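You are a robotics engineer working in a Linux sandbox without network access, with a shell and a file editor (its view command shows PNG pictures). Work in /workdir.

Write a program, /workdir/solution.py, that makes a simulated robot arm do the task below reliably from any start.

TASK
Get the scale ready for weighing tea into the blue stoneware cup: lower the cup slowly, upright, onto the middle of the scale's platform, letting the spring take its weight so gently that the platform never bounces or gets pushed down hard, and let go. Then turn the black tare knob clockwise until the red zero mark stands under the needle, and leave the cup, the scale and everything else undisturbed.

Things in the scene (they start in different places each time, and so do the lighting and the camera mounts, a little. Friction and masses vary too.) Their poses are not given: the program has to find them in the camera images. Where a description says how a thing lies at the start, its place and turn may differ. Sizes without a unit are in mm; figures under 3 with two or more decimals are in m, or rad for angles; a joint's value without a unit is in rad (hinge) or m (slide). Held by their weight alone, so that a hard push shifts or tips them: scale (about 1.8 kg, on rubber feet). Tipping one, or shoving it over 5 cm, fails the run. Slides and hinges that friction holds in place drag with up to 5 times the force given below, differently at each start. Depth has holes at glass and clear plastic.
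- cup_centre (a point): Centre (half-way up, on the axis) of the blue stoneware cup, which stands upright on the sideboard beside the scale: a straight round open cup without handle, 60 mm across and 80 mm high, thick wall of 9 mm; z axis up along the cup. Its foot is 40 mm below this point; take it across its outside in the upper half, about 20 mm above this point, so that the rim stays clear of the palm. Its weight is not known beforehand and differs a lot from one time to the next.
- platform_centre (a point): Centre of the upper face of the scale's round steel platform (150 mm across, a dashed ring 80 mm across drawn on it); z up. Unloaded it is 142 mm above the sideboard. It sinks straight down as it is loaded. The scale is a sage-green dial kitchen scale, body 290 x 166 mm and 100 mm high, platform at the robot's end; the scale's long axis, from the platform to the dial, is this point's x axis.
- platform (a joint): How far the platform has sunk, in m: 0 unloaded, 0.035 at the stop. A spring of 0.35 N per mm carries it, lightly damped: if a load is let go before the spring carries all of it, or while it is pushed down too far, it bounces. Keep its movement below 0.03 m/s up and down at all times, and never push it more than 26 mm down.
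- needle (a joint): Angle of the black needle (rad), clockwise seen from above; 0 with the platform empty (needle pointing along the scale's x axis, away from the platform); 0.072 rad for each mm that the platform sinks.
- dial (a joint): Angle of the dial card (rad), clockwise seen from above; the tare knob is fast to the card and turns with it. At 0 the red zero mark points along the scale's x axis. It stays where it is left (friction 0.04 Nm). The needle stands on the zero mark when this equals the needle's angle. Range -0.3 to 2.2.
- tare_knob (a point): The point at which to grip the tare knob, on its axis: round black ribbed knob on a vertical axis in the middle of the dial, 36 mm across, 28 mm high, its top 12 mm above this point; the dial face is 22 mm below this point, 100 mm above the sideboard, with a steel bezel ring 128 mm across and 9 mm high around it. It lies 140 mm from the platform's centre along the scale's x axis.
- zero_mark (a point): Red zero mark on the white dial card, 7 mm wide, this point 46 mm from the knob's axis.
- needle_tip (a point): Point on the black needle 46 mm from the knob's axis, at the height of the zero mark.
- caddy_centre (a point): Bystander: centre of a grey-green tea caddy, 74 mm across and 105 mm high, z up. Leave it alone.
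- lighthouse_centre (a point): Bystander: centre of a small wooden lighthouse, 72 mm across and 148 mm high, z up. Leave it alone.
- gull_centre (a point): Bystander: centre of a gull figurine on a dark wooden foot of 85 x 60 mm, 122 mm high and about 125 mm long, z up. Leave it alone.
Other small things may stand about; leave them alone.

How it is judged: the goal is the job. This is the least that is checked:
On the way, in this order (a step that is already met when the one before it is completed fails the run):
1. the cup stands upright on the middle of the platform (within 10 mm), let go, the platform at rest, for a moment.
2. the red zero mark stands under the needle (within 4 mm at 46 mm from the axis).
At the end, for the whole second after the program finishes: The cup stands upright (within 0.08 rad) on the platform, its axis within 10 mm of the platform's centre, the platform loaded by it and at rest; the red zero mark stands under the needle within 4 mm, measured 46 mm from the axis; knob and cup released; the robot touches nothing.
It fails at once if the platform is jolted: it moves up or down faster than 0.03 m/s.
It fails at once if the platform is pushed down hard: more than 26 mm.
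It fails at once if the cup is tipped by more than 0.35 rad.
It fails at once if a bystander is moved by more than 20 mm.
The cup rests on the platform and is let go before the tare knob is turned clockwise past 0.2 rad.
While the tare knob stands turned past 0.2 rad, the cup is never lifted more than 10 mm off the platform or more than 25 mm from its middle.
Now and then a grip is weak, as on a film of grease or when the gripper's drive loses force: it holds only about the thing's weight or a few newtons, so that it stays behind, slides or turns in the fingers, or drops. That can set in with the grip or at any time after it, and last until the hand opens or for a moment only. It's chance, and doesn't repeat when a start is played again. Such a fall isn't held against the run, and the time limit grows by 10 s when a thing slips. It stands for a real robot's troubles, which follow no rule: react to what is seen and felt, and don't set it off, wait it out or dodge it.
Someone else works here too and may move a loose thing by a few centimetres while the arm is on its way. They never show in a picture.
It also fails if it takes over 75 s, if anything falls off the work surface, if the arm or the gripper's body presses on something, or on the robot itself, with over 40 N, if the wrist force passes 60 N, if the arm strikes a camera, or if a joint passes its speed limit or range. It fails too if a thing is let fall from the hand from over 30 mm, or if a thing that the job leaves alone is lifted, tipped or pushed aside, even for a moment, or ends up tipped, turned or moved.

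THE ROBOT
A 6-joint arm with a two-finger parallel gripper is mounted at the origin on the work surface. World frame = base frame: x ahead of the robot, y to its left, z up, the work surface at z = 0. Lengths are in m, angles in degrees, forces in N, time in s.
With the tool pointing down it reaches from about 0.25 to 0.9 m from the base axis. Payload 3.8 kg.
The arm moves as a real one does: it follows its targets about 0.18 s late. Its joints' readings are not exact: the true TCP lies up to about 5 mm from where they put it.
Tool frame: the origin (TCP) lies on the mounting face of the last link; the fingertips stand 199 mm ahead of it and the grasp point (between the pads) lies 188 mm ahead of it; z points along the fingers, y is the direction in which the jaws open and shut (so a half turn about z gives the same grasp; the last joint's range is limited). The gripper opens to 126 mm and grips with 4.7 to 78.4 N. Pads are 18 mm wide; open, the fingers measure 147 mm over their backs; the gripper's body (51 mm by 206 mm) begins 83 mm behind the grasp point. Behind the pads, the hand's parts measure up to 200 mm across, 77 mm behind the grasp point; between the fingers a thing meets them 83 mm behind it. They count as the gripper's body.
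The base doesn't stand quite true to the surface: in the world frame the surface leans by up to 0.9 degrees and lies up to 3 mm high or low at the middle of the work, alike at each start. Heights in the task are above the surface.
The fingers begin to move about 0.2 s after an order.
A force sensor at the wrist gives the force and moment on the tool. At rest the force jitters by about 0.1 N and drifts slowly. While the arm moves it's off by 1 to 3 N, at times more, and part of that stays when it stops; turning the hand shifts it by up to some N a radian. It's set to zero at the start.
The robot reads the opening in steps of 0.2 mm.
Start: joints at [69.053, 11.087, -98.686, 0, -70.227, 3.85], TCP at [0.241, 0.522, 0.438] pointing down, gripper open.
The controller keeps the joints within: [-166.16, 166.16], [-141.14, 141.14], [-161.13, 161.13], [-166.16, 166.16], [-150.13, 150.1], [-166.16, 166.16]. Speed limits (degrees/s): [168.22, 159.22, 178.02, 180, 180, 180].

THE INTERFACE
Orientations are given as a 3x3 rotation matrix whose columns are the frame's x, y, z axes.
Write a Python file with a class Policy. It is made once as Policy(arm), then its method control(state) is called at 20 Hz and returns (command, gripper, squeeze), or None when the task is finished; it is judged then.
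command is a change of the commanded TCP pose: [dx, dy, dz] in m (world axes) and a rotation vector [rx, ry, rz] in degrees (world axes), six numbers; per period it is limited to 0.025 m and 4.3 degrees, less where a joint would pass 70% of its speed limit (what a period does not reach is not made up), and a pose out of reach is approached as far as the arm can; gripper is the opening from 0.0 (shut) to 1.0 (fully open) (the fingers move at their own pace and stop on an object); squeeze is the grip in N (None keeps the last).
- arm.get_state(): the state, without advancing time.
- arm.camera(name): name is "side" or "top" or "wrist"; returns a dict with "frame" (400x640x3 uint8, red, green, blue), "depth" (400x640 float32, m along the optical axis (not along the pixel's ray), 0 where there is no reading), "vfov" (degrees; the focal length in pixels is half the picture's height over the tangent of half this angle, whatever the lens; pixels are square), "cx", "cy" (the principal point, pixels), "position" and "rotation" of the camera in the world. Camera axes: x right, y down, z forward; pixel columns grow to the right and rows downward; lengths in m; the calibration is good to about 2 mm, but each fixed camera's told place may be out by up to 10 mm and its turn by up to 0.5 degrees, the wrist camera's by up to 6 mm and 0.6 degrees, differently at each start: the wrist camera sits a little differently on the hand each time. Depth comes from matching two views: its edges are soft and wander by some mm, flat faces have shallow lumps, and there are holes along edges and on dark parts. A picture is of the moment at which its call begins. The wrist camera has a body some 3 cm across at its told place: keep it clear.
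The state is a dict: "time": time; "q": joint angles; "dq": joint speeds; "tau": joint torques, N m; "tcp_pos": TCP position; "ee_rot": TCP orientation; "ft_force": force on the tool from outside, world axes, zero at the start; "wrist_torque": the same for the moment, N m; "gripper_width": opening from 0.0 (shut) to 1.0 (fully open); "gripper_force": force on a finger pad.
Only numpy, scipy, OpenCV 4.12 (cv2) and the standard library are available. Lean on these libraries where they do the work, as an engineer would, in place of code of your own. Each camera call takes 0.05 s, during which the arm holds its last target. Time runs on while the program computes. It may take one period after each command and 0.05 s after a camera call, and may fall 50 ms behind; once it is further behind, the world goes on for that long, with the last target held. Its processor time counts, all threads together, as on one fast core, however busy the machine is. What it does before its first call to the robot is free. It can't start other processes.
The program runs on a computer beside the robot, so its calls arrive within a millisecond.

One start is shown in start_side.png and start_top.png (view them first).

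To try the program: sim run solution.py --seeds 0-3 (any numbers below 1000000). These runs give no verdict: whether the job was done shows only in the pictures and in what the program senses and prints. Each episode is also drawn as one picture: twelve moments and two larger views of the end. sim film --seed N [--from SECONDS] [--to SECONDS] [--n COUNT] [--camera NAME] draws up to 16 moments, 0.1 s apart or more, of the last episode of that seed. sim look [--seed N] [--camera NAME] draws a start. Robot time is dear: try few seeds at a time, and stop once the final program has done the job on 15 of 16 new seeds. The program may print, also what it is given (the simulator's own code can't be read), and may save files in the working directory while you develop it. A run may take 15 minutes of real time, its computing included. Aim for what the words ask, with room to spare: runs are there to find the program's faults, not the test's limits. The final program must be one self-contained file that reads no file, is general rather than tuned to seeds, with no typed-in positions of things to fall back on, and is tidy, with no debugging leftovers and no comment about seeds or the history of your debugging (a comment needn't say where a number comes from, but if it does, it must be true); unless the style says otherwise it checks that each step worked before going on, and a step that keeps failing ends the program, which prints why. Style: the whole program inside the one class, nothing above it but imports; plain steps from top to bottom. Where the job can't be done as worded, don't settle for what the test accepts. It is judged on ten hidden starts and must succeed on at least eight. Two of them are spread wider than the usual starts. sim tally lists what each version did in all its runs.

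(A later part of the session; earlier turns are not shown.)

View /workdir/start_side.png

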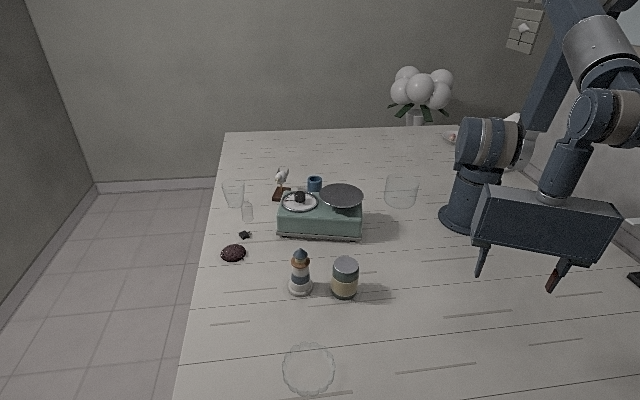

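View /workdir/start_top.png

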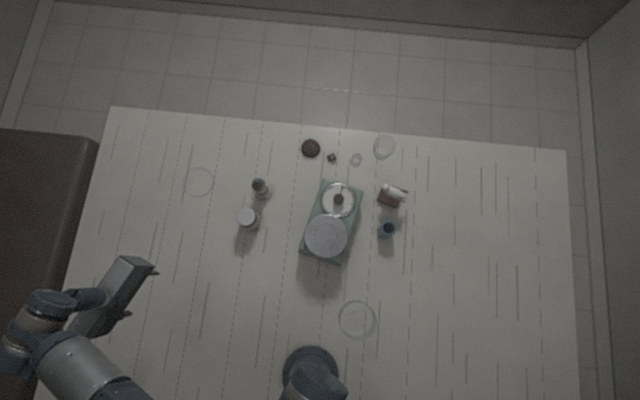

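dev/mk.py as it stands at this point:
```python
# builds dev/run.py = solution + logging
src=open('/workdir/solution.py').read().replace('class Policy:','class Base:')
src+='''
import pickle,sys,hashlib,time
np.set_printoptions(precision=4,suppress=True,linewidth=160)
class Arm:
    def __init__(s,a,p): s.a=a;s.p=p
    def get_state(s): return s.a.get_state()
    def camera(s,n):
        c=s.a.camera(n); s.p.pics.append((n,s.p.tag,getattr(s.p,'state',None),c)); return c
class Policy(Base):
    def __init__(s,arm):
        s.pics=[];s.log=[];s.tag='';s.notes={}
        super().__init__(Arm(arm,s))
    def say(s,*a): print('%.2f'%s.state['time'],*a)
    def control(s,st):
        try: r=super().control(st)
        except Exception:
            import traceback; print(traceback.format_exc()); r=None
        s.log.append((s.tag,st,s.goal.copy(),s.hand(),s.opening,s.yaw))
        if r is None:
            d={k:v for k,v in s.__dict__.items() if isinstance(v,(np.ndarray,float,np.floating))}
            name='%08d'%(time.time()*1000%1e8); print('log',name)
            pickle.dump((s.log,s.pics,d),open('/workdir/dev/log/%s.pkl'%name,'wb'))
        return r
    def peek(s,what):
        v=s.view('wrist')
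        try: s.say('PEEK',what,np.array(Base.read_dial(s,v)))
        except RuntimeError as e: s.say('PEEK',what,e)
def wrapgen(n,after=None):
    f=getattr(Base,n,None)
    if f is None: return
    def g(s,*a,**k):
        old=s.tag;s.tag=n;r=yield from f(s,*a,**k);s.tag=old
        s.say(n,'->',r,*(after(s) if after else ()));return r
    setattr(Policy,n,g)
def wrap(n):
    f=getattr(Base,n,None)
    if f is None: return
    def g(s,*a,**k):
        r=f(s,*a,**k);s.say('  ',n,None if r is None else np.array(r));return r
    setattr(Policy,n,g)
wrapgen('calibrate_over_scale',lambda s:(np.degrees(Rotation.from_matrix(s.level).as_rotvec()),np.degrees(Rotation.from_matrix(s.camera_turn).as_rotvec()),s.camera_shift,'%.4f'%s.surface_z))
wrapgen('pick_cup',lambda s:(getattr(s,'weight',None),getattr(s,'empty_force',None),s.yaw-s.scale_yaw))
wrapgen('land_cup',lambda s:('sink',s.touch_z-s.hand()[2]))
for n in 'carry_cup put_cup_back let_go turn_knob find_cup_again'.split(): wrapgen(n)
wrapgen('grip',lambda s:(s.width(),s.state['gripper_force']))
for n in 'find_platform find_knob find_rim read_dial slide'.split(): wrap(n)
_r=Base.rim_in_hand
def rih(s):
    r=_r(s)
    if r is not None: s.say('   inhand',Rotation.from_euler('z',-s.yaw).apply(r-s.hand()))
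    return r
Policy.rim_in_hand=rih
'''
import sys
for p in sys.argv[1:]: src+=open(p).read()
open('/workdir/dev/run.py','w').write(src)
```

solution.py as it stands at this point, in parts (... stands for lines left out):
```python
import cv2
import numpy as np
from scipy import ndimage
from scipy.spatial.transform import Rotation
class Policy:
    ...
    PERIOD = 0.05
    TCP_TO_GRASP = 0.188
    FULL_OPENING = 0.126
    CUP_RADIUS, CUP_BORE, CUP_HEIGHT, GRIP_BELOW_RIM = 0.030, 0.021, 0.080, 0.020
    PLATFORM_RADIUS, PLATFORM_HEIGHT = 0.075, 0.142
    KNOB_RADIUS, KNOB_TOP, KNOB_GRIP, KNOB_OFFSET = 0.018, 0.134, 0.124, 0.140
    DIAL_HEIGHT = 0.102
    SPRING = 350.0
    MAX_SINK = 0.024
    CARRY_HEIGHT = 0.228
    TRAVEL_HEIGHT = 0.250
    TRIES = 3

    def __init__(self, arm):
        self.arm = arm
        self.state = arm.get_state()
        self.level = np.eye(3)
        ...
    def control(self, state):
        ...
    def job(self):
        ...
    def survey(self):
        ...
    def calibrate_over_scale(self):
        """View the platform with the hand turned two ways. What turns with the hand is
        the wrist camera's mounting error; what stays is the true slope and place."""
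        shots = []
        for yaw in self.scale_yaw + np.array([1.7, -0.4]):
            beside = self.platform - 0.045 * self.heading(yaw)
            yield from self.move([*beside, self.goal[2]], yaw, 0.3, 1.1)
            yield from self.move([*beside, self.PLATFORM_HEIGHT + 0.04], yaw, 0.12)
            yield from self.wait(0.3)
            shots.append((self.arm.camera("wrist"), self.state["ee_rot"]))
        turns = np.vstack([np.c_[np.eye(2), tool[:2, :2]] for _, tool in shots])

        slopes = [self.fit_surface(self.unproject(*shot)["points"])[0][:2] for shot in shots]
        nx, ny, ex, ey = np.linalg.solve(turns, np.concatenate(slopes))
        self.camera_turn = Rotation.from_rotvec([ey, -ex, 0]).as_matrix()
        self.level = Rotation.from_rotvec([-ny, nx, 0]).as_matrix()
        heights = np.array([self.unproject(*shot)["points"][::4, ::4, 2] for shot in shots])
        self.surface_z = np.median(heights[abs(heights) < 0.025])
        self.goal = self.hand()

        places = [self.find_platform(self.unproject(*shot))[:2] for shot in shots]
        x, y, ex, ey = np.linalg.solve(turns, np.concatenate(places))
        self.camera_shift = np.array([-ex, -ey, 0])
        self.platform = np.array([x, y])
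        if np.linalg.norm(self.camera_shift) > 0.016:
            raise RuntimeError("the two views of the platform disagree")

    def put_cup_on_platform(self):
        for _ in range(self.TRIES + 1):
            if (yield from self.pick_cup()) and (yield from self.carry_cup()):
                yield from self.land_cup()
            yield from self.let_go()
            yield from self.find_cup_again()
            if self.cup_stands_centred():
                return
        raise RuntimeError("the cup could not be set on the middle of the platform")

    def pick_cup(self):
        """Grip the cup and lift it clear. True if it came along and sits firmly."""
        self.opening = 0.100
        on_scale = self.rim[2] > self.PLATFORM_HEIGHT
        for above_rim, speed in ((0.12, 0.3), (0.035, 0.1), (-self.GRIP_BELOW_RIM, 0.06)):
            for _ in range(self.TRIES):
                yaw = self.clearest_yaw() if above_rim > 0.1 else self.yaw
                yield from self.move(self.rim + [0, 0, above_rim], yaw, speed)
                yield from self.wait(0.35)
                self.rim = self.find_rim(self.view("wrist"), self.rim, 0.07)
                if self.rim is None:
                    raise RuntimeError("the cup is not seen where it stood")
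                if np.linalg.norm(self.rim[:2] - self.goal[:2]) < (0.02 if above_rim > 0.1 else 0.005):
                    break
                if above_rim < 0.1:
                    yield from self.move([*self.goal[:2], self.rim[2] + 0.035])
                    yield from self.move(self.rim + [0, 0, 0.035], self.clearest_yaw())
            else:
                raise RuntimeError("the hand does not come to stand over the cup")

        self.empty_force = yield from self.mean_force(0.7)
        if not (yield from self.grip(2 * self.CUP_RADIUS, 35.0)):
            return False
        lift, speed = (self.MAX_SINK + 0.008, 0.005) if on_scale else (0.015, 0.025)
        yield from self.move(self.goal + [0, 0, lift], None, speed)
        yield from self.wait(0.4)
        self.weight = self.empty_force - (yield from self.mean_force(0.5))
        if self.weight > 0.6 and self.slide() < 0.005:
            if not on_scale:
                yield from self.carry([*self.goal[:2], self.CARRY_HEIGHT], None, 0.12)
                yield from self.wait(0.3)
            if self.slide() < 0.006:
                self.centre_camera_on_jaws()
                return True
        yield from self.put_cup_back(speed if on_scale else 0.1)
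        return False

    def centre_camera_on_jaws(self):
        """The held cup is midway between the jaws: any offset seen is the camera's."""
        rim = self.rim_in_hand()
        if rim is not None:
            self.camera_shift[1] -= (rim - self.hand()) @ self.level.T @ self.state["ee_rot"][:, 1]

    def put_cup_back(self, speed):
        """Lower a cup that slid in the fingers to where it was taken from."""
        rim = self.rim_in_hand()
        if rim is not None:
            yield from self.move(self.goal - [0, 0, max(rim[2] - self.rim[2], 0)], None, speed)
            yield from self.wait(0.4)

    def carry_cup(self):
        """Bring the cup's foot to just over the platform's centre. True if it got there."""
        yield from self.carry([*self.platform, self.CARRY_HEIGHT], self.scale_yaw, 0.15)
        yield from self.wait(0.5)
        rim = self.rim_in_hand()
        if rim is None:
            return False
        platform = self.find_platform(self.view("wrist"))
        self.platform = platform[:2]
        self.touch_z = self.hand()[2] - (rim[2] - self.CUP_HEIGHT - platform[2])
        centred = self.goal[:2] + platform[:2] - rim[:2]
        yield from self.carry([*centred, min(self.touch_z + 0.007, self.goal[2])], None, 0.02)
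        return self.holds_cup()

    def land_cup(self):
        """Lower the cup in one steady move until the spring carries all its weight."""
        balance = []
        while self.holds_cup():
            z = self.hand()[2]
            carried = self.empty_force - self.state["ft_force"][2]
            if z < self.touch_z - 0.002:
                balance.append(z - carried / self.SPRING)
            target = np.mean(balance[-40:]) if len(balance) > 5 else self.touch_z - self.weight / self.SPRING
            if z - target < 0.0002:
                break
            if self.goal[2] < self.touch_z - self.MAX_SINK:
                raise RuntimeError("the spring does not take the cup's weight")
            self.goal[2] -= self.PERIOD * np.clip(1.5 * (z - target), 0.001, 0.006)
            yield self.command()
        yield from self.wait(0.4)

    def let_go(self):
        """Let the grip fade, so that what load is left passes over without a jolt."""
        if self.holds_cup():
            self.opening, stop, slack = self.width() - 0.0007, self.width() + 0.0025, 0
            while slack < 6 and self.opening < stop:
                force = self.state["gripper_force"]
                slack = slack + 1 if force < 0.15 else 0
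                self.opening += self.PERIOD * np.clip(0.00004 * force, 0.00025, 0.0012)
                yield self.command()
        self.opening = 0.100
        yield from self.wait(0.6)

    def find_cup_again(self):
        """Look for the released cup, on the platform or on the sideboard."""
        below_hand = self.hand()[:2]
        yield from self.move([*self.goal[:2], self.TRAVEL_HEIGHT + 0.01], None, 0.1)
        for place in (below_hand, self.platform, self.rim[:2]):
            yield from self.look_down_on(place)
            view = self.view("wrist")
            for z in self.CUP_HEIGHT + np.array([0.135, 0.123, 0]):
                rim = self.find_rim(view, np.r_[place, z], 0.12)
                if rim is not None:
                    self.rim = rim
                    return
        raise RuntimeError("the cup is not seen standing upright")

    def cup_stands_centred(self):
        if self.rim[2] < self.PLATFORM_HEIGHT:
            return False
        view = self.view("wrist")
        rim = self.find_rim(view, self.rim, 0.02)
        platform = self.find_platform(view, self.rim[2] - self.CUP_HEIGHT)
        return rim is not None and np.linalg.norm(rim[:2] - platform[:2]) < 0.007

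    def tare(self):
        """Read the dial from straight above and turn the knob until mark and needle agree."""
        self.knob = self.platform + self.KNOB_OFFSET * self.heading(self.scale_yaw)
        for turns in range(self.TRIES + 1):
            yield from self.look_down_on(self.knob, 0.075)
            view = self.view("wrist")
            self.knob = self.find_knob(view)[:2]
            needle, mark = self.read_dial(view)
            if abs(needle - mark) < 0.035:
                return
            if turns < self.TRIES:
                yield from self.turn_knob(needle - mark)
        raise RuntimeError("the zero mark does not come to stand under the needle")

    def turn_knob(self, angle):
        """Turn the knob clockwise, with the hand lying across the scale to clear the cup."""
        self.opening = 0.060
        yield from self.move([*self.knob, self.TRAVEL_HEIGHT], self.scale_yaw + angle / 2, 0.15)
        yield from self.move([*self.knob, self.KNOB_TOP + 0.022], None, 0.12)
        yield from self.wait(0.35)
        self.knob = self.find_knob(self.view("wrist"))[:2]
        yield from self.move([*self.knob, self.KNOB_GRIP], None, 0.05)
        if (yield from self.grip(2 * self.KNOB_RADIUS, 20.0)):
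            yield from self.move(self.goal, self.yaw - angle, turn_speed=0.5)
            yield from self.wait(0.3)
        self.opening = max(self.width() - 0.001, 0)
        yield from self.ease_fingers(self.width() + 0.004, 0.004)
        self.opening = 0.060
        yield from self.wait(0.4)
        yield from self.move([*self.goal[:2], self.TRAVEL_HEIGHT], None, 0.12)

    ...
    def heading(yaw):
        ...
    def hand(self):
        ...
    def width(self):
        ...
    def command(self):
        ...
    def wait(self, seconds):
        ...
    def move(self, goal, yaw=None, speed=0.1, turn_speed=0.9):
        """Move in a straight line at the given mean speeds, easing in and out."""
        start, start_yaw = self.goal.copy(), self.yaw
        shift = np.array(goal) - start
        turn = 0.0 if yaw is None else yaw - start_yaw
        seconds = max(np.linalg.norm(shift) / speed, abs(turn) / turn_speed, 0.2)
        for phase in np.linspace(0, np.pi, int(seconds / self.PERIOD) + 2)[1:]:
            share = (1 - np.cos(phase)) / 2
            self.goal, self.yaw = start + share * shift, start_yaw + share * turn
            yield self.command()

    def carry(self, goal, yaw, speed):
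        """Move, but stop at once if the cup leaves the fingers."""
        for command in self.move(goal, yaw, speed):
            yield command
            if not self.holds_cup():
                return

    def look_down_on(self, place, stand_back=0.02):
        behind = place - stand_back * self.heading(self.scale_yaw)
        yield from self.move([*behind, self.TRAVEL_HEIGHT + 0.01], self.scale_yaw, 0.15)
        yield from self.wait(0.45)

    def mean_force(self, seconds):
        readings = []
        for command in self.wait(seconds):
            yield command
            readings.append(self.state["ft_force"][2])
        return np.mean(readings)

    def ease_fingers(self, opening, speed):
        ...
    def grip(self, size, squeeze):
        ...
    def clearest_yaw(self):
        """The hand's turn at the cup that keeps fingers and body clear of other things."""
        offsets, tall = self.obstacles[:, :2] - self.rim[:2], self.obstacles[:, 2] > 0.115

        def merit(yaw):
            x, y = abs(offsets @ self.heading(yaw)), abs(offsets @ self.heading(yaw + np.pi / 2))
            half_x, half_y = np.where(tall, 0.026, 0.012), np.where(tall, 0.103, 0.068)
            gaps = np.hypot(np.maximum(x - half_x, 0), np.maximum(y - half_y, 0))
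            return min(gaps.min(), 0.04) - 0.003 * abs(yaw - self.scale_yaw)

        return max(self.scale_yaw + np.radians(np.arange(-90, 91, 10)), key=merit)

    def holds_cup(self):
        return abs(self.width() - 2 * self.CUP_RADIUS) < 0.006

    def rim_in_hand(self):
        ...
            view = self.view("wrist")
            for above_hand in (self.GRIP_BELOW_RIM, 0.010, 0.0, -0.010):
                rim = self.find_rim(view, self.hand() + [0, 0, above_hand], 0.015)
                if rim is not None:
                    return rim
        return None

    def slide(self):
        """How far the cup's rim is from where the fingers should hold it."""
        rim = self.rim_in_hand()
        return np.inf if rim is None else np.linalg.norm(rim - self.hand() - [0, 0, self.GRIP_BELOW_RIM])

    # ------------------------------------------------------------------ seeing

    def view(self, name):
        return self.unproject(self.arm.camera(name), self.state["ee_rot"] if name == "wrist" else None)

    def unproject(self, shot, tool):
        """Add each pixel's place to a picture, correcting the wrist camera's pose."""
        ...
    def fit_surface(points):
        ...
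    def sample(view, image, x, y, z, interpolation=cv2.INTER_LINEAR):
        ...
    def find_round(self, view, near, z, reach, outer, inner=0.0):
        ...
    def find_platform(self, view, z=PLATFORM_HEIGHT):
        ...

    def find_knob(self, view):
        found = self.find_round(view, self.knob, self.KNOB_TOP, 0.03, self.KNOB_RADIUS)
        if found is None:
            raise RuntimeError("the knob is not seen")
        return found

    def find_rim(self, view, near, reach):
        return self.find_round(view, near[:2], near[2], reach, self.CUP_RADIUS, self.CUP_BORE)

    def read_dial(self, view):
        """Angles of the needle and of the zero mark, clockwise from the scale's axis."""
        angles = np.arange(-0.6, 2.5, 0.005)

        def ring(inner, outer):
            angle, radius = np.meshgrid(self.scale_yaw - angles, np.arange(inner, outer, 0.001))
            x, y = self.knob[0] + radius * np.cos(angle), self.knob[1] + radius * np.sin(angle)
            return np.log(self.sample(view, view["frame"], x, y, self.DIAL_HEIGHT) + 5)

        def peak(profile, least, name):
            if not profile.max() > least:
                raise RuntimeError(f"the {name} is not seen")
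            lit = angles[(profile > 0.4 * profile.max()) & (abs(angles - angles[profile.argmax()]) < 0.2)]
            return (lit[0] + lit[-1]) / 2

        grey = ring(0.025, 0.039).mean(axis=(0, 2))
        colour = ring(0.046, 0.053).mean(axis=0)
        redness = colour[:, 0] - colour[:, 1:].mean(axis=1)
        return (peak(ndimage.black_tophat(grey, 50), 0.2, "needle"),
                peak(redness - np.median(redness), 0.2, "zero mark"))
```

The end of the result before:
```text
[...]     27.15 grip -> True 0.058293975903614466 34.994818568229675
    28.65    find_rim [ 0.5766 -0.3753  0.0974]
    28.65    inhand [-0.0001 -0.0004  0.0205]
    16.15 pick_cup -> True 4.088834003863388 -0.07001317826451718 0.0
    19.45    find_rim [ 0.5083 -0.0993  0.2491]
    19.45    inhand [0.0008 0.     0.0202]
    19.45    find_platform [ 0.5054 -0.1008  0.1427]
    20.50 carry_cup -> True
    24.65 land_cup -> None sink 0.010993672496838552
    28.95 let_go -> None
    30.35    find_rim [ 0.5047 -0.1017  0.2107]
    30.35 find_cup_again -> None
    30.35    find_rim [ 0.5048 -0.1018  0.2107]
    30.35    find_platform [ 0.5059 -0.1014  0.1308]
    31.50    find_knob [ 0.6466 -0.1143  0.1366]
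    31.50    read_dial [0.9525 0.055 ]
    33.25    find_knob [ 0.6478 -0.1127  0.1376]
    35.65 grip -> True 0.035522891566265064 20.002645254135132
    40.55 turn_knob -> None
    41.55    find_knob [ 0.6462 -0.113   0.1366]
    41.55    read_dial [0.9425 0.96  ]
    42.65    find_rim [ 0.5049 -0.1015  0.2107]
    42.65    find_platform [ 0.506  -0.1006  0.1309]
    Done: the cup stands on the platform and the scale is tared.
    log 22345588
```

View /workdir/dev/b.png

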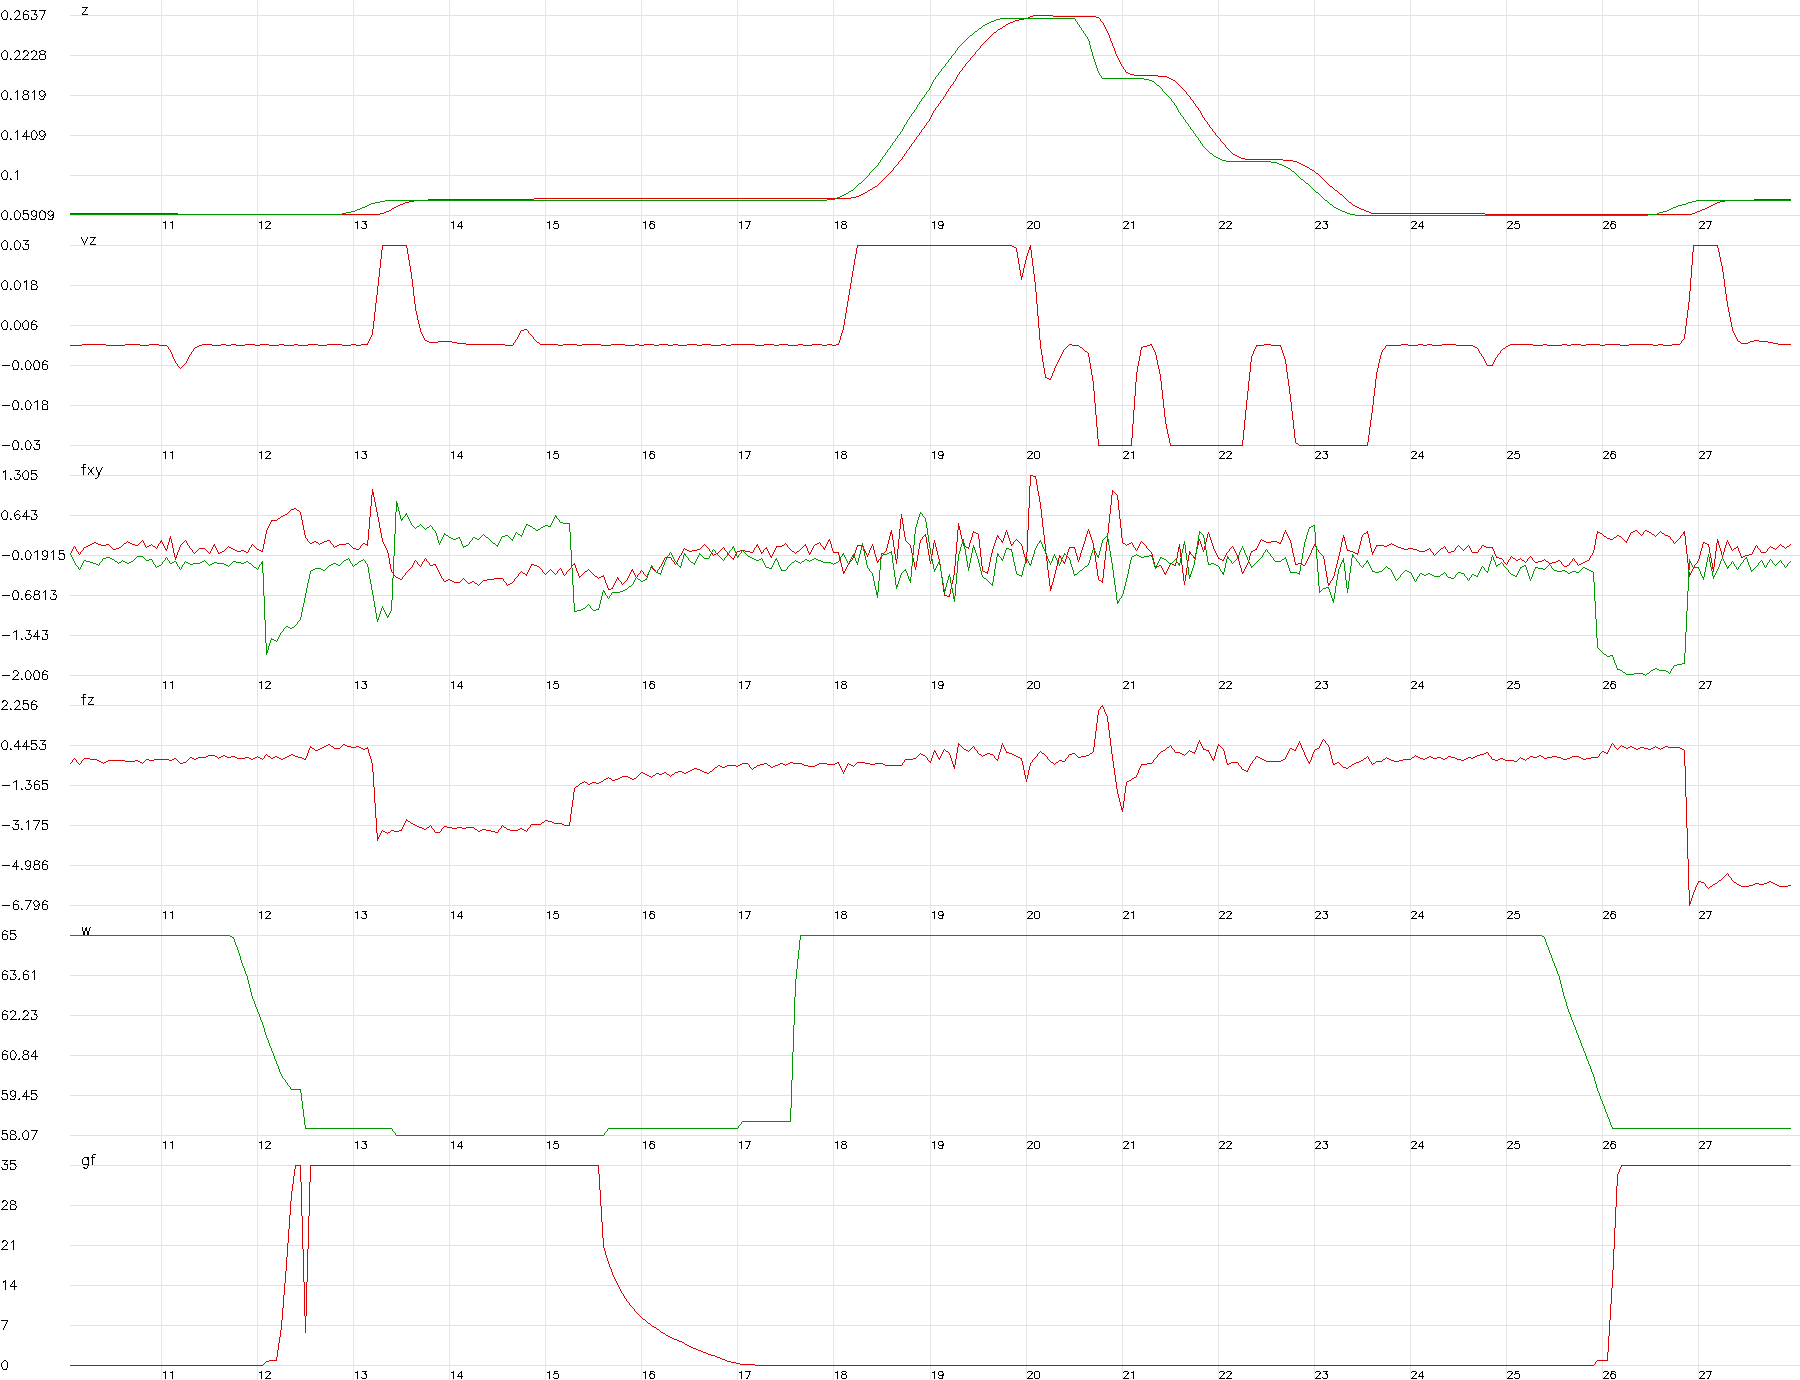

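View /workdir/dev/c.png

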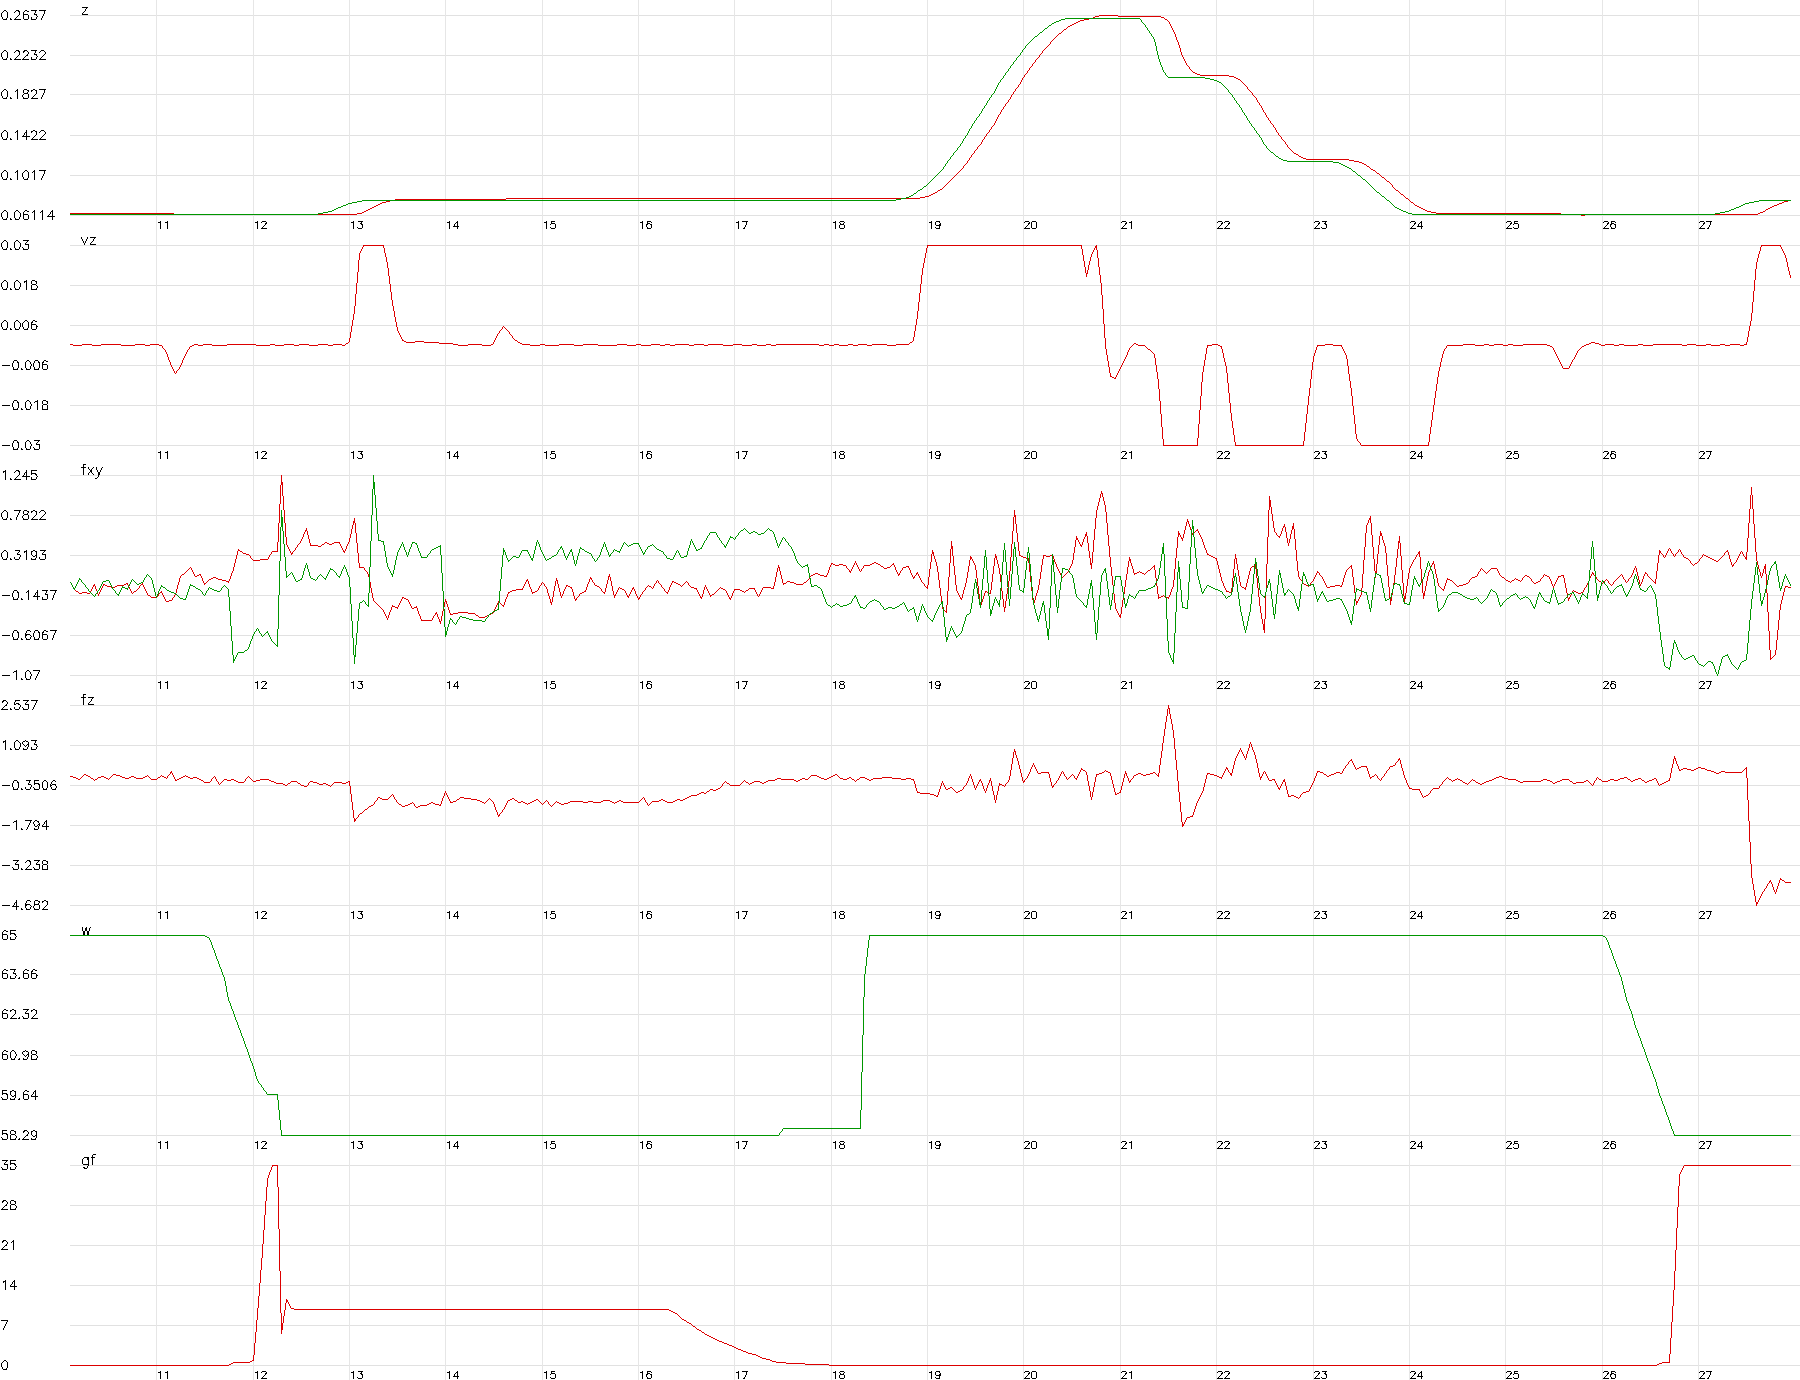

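```bash
cd /workdir; cat > dev/ed4.py <<'E'
s=open('solution.py').read()
def rep(a,b):
    global s
    assert s.count(a)==1,a
    s=s.replace(a,b)
def cut(a,b,n):
    global s
    i=s.index(a);j=s.index(b,i);s=s[:i]+n+s[j:]
rep("yaw, 0.3, 1.1)","yaw, 0.3)")
rep("seconds = max(np.linalg.norm(shift) / speed, abs(turn) / turn_speed, 0.2)","distance = np.linalg.norm(shift)\n        seconds = max(distance / speed, abs(turn) / turn_speed, 1.6 * np.sqrt(distance))")
cut("    def put_cup_on_platform(","    def find_cup_again(",'''    def put_cup_on_platform(self):
        for _ in range(self.TRIES + 1):
            yield from self.reach_around_cup()
            if (yield from self.lift_cup()):
                yield from self.carry_cup()
                yield from self.land_cup()
            else:
                yield from self.put_cup_back()
            yield from self.let_go()
            yield from self.find_cup_again()
            if self.cup_stands_centred():
                return
        raise RuntimeError("the cup could not be set on the middle of the platform")

    def reach_around_cup(self):
        """Go down in stages, looking again at each, since the cup may have been moved."""
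        self.opening = 0.100
        yield from self.move(self.rim + [0, 0, 0.12], self.clearest_yaw(), 0.3)
        yield from self.look_at_cup()
        for _ in range(self.TRIES + 1):
            yield from self.move([*self.rim[:2], self.goal[2]], self.clearest_yaw())
            yield from self.move(self.rim + [0, 0, 0.035])
            if (yield from self.look_at_cup()):
                yield from self.move(self.rim - [0, 0, self.GRIP_BELOW_RIM], None, 0.06)
                if (yield from self.look_at_cup()):
                    return
                yield from self.move([*self.goal[:2], self.rim[2] + 0.035])
        raise RuntimeError("the hand does not come to stand over the cup")

    def look_at_cup(self):
        """Update the cup's place. True if the hand is in line with it."""
        yield from self.wait(0.35)
        self.rim = self.find_rim(self.view("wrist"), self.rim, 0.07)
        if self.rim is None:
            raise RuntimeError("the cup is not seen where it stood")
        return np.linalg.norm(self.rim[:2] - self.goal[:2]) < 0.005

    def lift_cup(self):
        """Grip, weigh and raise the cup. True if it came along and sits firmly."""
        self.empty_force = yield from self.mean_force(0.7)
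        if not (yield from self.grip(2 * self.CUP_RADIUS, 35.0)):
            return False
        if self.cup_is_on_scale():
            yield from self.carry([*self.goal[:2], self.CARRY_HEIGHT - 0.02], None, 0.004)
        else:
            yield from self.carry(self.goal + [0, 0, 0.015], None, 0.025)
        yield from self.wait(0.4)
        self.weight = self.empty_force - (yield from self.mean_force(0.5))
        if self.weight < 0.6 or self.firm_hold() is None:
            return False
        yield from self.carry([*self.goal[:2], self.CARRY_HEIGHT], None, 0.12)
        yield from self.wait(0.3)
        offset = self.firm_hold()
        if offset is None:
            return False
        # The cup is midway between the jaws, so an offset seen that way is the camera's.
        self.camera_shift[1] -= offset @ self.level.T @ self.state["ee_rot"][:, 1]
        return True

    def put_cup_back(self):
        """Lower a cup that slid in the fingers until it stands where it was taken from."""
        if not self.holds_cup():
            return
        rim = self.rim_in_hand()
        gap = self.hand()[2] - 0.01 - self.rim[2] if rim is None else rim[2] - self.rim[2]
        if gap < 0.002:
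            return
        if self.cup_is_on_scale():
            self.touch_z = self.PLATFORM_HEIGHT + self.CUP_HEIGHT - self.GRIP_BELOW_RIM
            yield from self.land_cup()
            return
        yield from self.carry(self.goal - [0, 0, max(gap - 0.012, 0)], None, 0.1)
        yield from self.wait(0.3)
        while self.holds_cup() and self.carried() > 0.5 and self.goal[2] > self.rim[2] - self.GRIP_BELOW_RIM:
            self.goal[2] -= 0.008 * self.PERIOD
            yield self.command()

    def carry_cup(self):
        """Bring the cup's foot to just over the platform's centre."""
        yield from self.carry([*self.platform, self.CARRY_HEIGHT], self.scale_yaw, 0.15)
        yield from self.wait(0.5)
        self.touch_z = self.PLATFORM_HEIGHT + self.CUP_HEIGHT - self.GRIP_BELOW_RIM
        rim = self.rim_in_hand()
        if rim is not None:
            platform = self.find_platform(self.view("wrist"))
            self.platform = platform[:2]
            self.touch_z = self.hand()[2] - (rim[2] - self.CUP_HEIGHT - platform[2])
            centred = self.goal[:2] + platform[:2] - rim[:2]
            yield from self.carry([*centred, min(self.touch_z + 0.007, self.goal[2])], None, 0.02)

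    def land_cup(self):
        """Lower the cup until the spring carries all its weight.

        Each force reading tells at what height the hand would carry nothing, and the
        hand homes in on their mean. It never backs up: the joints stick, then jump.
        """
        balance = []
        while self.holds_cup():
            z = self.hand()[2]
            balance.append(z - self.carried() / self.SPRING)
            to_go = z - np.mean(balance[-25:])
            if to_go < 0.0002 and len(balance) > 5:
                yield from self.wait(0.4)
                return
            if self.goal[2] < self.touch_z - self.MAX_SINK:
                raise RuntimeError("the spring does not take the cup's weight")
            self.goal[2] -= self.PERIOD * np.clip(1.5 * to_go, 0.001, 0.006)
            yield self.command()

    def let_go(self):
        """Open the hand. Over the scale the grip fades, so any load left passes over gently."""
        if self.holds_cup() and self.hand()[2] > self.PLATFORM_HEIGHT:
            self.opening, stop, slack = self.width() - 0.0007, self.width() + 0.0025, 0
            while slack < 6 and self.opening < stop:
                force = self.state["gripper_force"]
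                slack = slack + 1 if force < 0.15 else 0
                self.opening += self.PERIOD * np.clip(0.00004 * force, 0.00025, 0.0012)
                yield self.command()
        self.opening = 0.100
        yield from self.wait(0.6)

''')
rep("yield from self.move([*self.goal[:2], self.TRAVEL_HEIGHT + 0.01], None, 0.1)","yield from self.move([*self.goal[:2], self.TRAVEL_HEIGHT], None, 0.12)")
rep("self.TRAVEL_HEIGHT + 0.01], self.scale_yaw","self.TRAVEL_HEIGHT], self.scale_yaw")
rep("TRAVEL_HEIGHT = 0.250","TRAVEL_HEIGHT = 0.260")
rep('''    def cup_stands_centred(self):
        if self.rim[2] < self.PLATFORM_HEIGHT:
''','''    def cup_is_on_scale(self):
        return self.rim[2] > self.PLATFORM_HEIGHT

    def cup_stands_centred(self):
        if not self.cup_is_on_scale():
''')
rep('''        for command in self.move(goal, yaw, speed):
            yield command
            if not self.holds_cup():
                return
''','''        for command in self.move(goal, yaw, speed):
            yield command
            if not self.holds_cup():
                return
''')
rep('''    def mean_force(self''','''    def carried(self):
        """How much of the cup's weight the hand bears."""
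        return self.empty_force - self.state["ft_force"][2]

    def mean_force(self''')
cut("    def slide(self):","    # ------------------------------------------------------------------ seeing",'''    def firm_hold(self):
        """The rim's small offset from where the fingers should hold it; None if it slid."""
        rim = self.rim_in_hand()
        if rim is None:
            return None
        offset = rim - self.hand() - [0, 0, self.GRIP_BELOW_RIM]
        return offset if np.linalg.norm(offset) < 0.006 else None

''')
rep('''        return max(self.scale_yaw + np.radians(np.arange(-90, 91, 10)), key=merit)''','''        yaws = self.scale_yaw + np.radians(np.arange(-90, 91, 10))
        in_range = abs(yaws - np.arctan2(self.rim[1], self.rim[0])) < 2.5
        return max(yaws[in_range], key=merit)''')
cut("    def find_rim(","    def read_dial",'''    def find_rim(self, view, near, reach):
        """Centre of the upright cup's rim, or None."""
        rim = self.find_round(view, near[:2], near[2], reach, self.CUP_RADIUS, self.CUP_BORE)
        if rim is None:
            return None
        x, y = rim[:2, None] + (self.CUP_RADIUS + self.CUP_BORE) / 2 * self.heading(np.linspace(0, 2 * np.pi, 60))
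        red, _, blue = np.nanmedian(self.sample(view, view["frame"], x[None], y[None], rim[2])[0], axis=0)
        return rim if blue > 1.1 * red else None

''')
rep("self.KNOB_TOP, 0.03,","self.KNOB_TOP, 0.04,")
rep('''            self.knob = self.find_knob(view)[:2]
''','''            self.knob = self.find_knob(view)[:2]
            along = self.knob - self.platform
            self.scale_yaw = np.arctan2(along[1], along[0])
''')
open('solution.py','w').write(s)
m=open('dev/mk.py').read()
m=m.replace("wrapgen('pick_cup'","wrapgen('lift_cup'").replace("'carry_cup put","'reach_around_cup carry_cup put").replace(" read_dial slide'"," read_dial'")
open('dev/mk.py','w').write(m)
E
python3 dev/ed4.py
cat > dev/o2.py <<'E'
import pickle,numpy as np,sys,glob
sys.path.insert(0,'.')
from solution import Policy
for p in sorted(glob.glob('dev/log/*')):
    log,pics,d=pickle.load(open(p,'rb'));P=Policy.__new__(Policy);P.__dict__.update(d);o=[]
    for n,tag,st,shot in pics[3:]:
        v=P.unproject(shot,st['ee_rot']);P.state=st;h=P.hand()
        for z in (.08,h[2]+.02,d['rim'][2]):
            rim=P.find_round(v,h[:2],z,.12,.03,.021)
            if rim is not None:
                x, y = rim[:2, None] + .0255 * P.heading(np.linspace(0, 2 * np.pi, 60))
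                r,_,b=np.nanmedian(P.sample(v, v["frame"], x[None], y[None], rim[2])[0], axis=0);o.append(round(float(b/r),2))
    print(sorted(o)[:6],max(o),len(o))
E
python3 dev/o2.py
cat > dev/fault.py <<'E'
# dev-only faults, chosen by a counter derived from the start
_cmd=Policy.command
def cmd(s):
    c,g,q=_cmd(s); mode=MODE
    f=s.notes
    if mode=='drop_lift' and s.tag=='lift_cup' and s.hand()[2]>.17 and 'a' not in f: f['a']=s.state['time']
    if mode=='drop_carry' and s.tag=='carry_cup' and 'a' not in f and np.linalg.norm(s.hand()[:2]-s.platform)<.2: f['a']=s.state['time']
    if 'a' in f and s.state['time']-f['a']<.15: g=.52
    if mode=='offcentre' and s.tag=='carry_cup' and 'b' not in f and s.goal[2]<.215: f['b']=1; s.sent=(s.sent[0]-[0,.012,0],s.sent[1])
    if mode=='offcentre' and s.tag=='find_cup_again' and f.get('b')==1 and s.goal[2]>.25: f['b']=2; s.sent=(s.sent[0]+[0,.012,0],s.sent[1])
    if mode=='slide' and s.tag=='lift_cup' and s.hand()[2]>.15 and 'c' not in f: f['c']=1; s.GRIP_BELOW_RIM=.030
    if mode=='slide' and s.tag=='put_cup_back': s.GRIP_BELOW_RIM=.020
    if mode=='knob' and s.tag=='turn_knob' and s.goal[2]<.126:
        if 'y' not in f: f['y']=s.yaw
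        if f['y']-s.yaw>.65 and 'k' not in f: g=.33
    if mode=='knob' and s.tag=='' and 'y' in f: f['k']=1
    return c,g,q
Policy.command=cmd
E
rm dev/log/*
i=20; for m in drop_lift drop_carry offcentre slide knob; do python3 dev/mk.py dev/fault.py; echo "MODE='$m'" >> dev/run.py; cp dev/run.py dev/run_$m.py; echo == $m; sim run dev/run_$m.py --seeds $i | grep -v "find_plat\|find_rim"; i=$((i+1)); done
```

```text
[1.16, 1.17, 1.22, 1.23, 1.23, 1.25] 1.38 14
[1.36, 1.39, 1.41, 1.41, 1.42, 1.42] 1.47 14
[1.26, 1.33, 1.38, 1.38, 1.4, 1.4] 1.43 14
[1.19, 1.19, 1.19, 1.2, 1.2, 1.2] 1.36 22
[1.32, 1.34, 1.35, 1.36, 1.39, 1.39] 1.42 14
[1.28, 1.29, 1.38, 1.38, 1.39, 1.39] 1.46 14
[1.21, 1.24, 1.24, 1.26, 1.26, 1.27] 1.4 15
[1.16, 1.26, 1.28, 1.29, 1.31, 1.33] 1.44 21
[1.27, 1.28, 1.29, 1.29, 1.31, 1.32] 1.4 14
[1.22, 1.23, 1.31, 1.35, 1.37, 1.38] 1.42 14
[1.34, 1.37, 1.38, 1.39, 1.4, 1.41] 1.53 14
[1.28, 1.29, 1.29, 1.3, 1.31, 1.32] 1.39 15
== drop_lift
seed 20: ran (53.15 s)
  peaks (forces smoothed over 0.04 s; joint_speed as a share of its limit): {'wrist_N': 10.94, 'joint_speed': 0.49}; upsets: ['cup was moved 26 mm at 6.3 s']
  printed:
    5.70 calibrate_over_scale -> None [-0.1182  0.811   0.    ] [ 0.1399 -0.3262  0.    ] [ 0.0017 -0.0004  0.    ] 0.0052
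    10.05 reach_around_cup -> None
    12.70 grip -> True 0.058293975903614466 34.8997145332396
    14.20    inhand [ 0.0007 -0.0002  0.0199]
    15.85 lift_cup -> False 4.041165656215032 0.040365366498948695 0.0
    15.85 put_cup_back -> None
    16.45 let_go -> None
    17.45 find_cup_again -> None
    20.95 reach_around_cup -> None
    23.60 grip -> True 0.058293975903614466 34.912809217348695
    25.10    inhand [ 0.0006 -0.0002  0.0199]
    26.75    inhand [ 0.0006 -0.0003  0.0199]
    26.75 lift_cup -> True 4.065143018317631 -0.13961114322854348 0.0
    29.20    inhand [0.0007 0.0001 0.0199]
    30.25 carry_cup -> None
    34.50 land_cup -> None sink 0.011499633636460449
    38.20 let_go -> None
    39.50 find_cup_again -> None
    40.65    find_knob [0.6368 0.0458 0.1364]
    40.65    read_dial [0.8325 0.015 ]
    42.50    find_knob [0.6383 0.0454 0.1377]
    44.90 grip -> True 0.035522891566265064 20.000589787960052
    49.70 turn_knob -> None
    50.70    find_knob [0.6366 0.0467 0.1364]
    50.70    read_dial [0.83   0.8525]
    Done: the cup stands on the platform and the scale is tared.
    log 22531455
seed 20 drawn, picture: /workdir/pics/film_32_20.png
1 run
== drop_carry
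seed 21: ran (59.6 s)
  peaks (forces smoothed over 0.04 s; joint_speed as a share of its limit): {'wrist_N': 7.78, 'joint_speed': 0.47}
  printed:
    5.70 calibrate_over_scale -> None [-0.1381  0.8104  0.    ] [-0.3873  0.0959  0.    ] [-0.0026 -0.0034  0.    ] 0.0033
    10.10 reach_around_cup -> None
    12.75 grip -> True 0.059887951807228924 34.9983311124555
    14.25    inhand [-0.      0.0014  0.0203]
    15.90    inhand [-0.      0.0015  0.0204]
    15.90 lift_cup -> True 3.5739340824874786 -0.027350769502608542 0.0
    18.05 carry_cup -> None
    18.05 land_cup -> None sink -0.027710741027438007
    18.65 let_go -> None
    23.20 find_cup_again -> None
    26.75 reach_around_cup -> None
    29.40 grip -> True 0.058977108433734944 34.9948154950105
    30.90    inhand [ 0.0002 -0.0001  0.0202]
    32.55    inhand [ 0.0004 -0.0001  0.0203]
    32.55 lift_cup -> True 3.6589971588282775 0.0444069474361518 0.0
    34.90    inhand [ 0.0004 -0.0001  0.0202]
    36.00 carry_cup -> None
    40.15 land_cup -> None sink 0.010059703777878598
    44.85 let_go -> None
    46.15 find_cup_again -> None
    47.30    find_knob [0.6366 0.0075 0.1366]
    47.30    read_dial [0.7825 0.0375]
    49.15    find_knob [0.6377 0.0086 0.1373]
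    51.55 grip -> True 0.035522891566265064 19.999883472919464
    56.20 turn_knob -> None
    57.15    find_knob [0.6369 0.0072 0.1366]
    57.15    read_dial [0.7675 0.7825]
    Done: the cup stands on the platform and the scale is tared.
    log 22594320
seed 21 drawn, picture: /workdir/pics/film_33_21.png
1 run
== offcentre
seed 22: ran (62.75 s)
  peaks (forces smoothed over 0.04 s; joint_speed as a share of its limit): {'wrist_N': 9.03, 'joint_speed': 0.48}
  printed:
    5.85 calibrate_over_scale -> None [-0.072  0.792  0.   ] [-0.1359  0.2598  0.    ] [ 0.0005 -0.0024  0.    ] 0.0011
    10.00 reach_around_cup -> None
    12.65 grip -> True 0.058521686746987954 34.76289324229583
    14.15    inhand [-0.0003  0.0003  0.0203]
    15.80    inhand [-0.0003  0.0002  0.0203]
    15.80 lift_cup -> True 2.364632241473417 0.17863472912278633 0.0
    18.00    inhand [-0.0003  0.0003  0.0203]
    19.10 carry_cup -> None
    22.95 land_cup -> None sink 0.006537886015566791
    26.50 let_go -> None
    27.75 find_cup_again -> None
    31.35 reach_around_cup -> None
    34.00 grip -> True 0.058293975903614466 34.8840238340199
    38.15    inhand [-0.0007  0.0002  0.0201]
    38.75    inhand [-0.0007  0.0001  0.0201]
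    38.75 lift_cup -> True 2.1159329186503872 0.22427206949524905 0.0
    39.50    inhand [-0.0008  0.0002  0.0201]
    40.60 carry_cup -> None
    44.80 land_cup -> None sink 0.006991703551263634
    48.45 let_go -> None
    49.70 find_cup_again -> None
    50.85    find_knob [ 0.6305 -0.0005  0.1368]
    50.85    read_dial [ 0.4525 -0.085 ]
    52.70    find_knob [ 0.6306 -0.0005  0.1364]
    55.10 grip -> True 0.035522891566265064 19.999746680259705
    59.35 turn_knob -> None
    60.30    find_knob [ 0.6304 -0.0001  0.1368]
    60.30    read_dial [0.465  0.4625]
    Done: the cup stands on the platform and the scale is tared.
    log 22647052
seed 22 drawn, picture: /workdir/pics/film_34_22.png
1 run
== slide
seed 23: ran (65.35 s)
  peaks (forces smoothed over 0.04 s; joint_speed as a share of its limit): {'wrist_N': 15.25, 'joint_speed': 0.47}; upsets: ['cup was moved 27 mm at 6.8 s']
  printed:
    5.95 calibrate_over_scale -> None [-0.0407  0.793   0.    ] [-0.2617 -0.2912  0.    ] [ 0.003  -0.0032  0.    ] 0.0075
    10.55 reach_around_cup -> None
    13.20 grip -> True 0.06011566265060241 35.00071780422559
    14.70    inhand [0.0013 0.0007 0.0202]
    16.35 lift_cup -> False 4.072897648895086 -0.07150686261020298 0.0
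    23.35 put_cup_back -> None
    23.95 let_go -> None
    26.35 find_cup_again -> None
    29.90 reach_around_cup -> None
    32.55 grip -> True 0.06011566265060241 35.00021226019527
    34.05    inhand [0.0009 0.0008 0.0202]
    35.70    inhand [0.0009 0.0011 0.0202]
    35.70 lift_cup -> True 4.085172295580147 -0.06293842325329824 0.0
    39.05    inhand [ 0.0009 -0.0001  0.0203]
    40.15 carry_cup -> None
    44.65 land_cup -> None sink 0.011331557356554584
    50.40 let_go -> None
    51.70 find_cup_again -> None
    52.85    find_knob [ 0.6307 -0.0661  0.1362]
    52.85    read_dial [0.84 0.03]
    54.70    find_knob [ 0.6333 -0.0649  0.1375]
    57.10 grip -> True 0.035522891566265064 20.00152587890625
    61.90 turn_knob -> None
    62.90    find_knob [ 0.6306 -0.0658  0.1363]
    62.90    read_dial [0.8375 0.845 ]
    Done: the cup stands on the platform and the scale is tared.
    log 22712732
seed 23 drawn, picture: /workdir/pics/film_35_23.png
1 run
== knob
seed 24: ran (58.05 s)
  peaks (forces smoothed over 0.04 s; joint_speed as a share of its limit): {'wrist_N': 9.16, 'joint_speed': 0.49}; upsets: ['cup was moved 35 mm at 3.4 s']
  printed:
    5.40 calibrate_over_scale -> None [-0.217   0.8166  0.    ] [0.1944 0.208  0.    ] [-0.0061  0.005   0.    ] 0.0028
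    13.75 reach_around_cup -> None
    16.40 grip -> True 0.06011566265060241 34.997990364227576
    17.90    inhand [-0.0019 -0.0009  0.0197]
    19.55    inhand [-0.002  -0.0009  0.0197]
    19.55 lift_cup -> True 4.813145044821941 -0.08030140206689516 -1.5707963267948966
    21.85    inhand [-0.002  -0.0001  0.0198]
    22.95 carry_cup -> None
    27.95 land_cup -> None sink 0.01375336409449357
    33.55 let_go -> None
    34.90 find_cup_again -> None
    36.05    find_knob [0.5663 0.0841 0.1365]
    36.05    read_dial [ 0.9825 -0.025 ]
    37.95    find_knob [0.5668 0.0831 0.1359]
    40.35 grip -> True 0.035522891566265064 19.99835729598999
    45.50 turn_knob -> None
    46.55    find_knob [0.5663 0.0852 0.1365]
    46.55    read_dial [0.9975 0.65  ]
    48.35    find_knob [0.5665 0.0838 0.1359]
    50.75 grip -> True 0.035522891566265064 20.000338554382324
    54.60 turn_knob -> None
    55.60    find_knob [0.5656 0.0853 0.1365]
    55.60    read_dial [0.97 0.98]
    Done: the cup stands on the platform and the scale is tared.
    log 22763764
seed 24 drawn, picture: /workdir/pics/film_36_24.png
1 run
```

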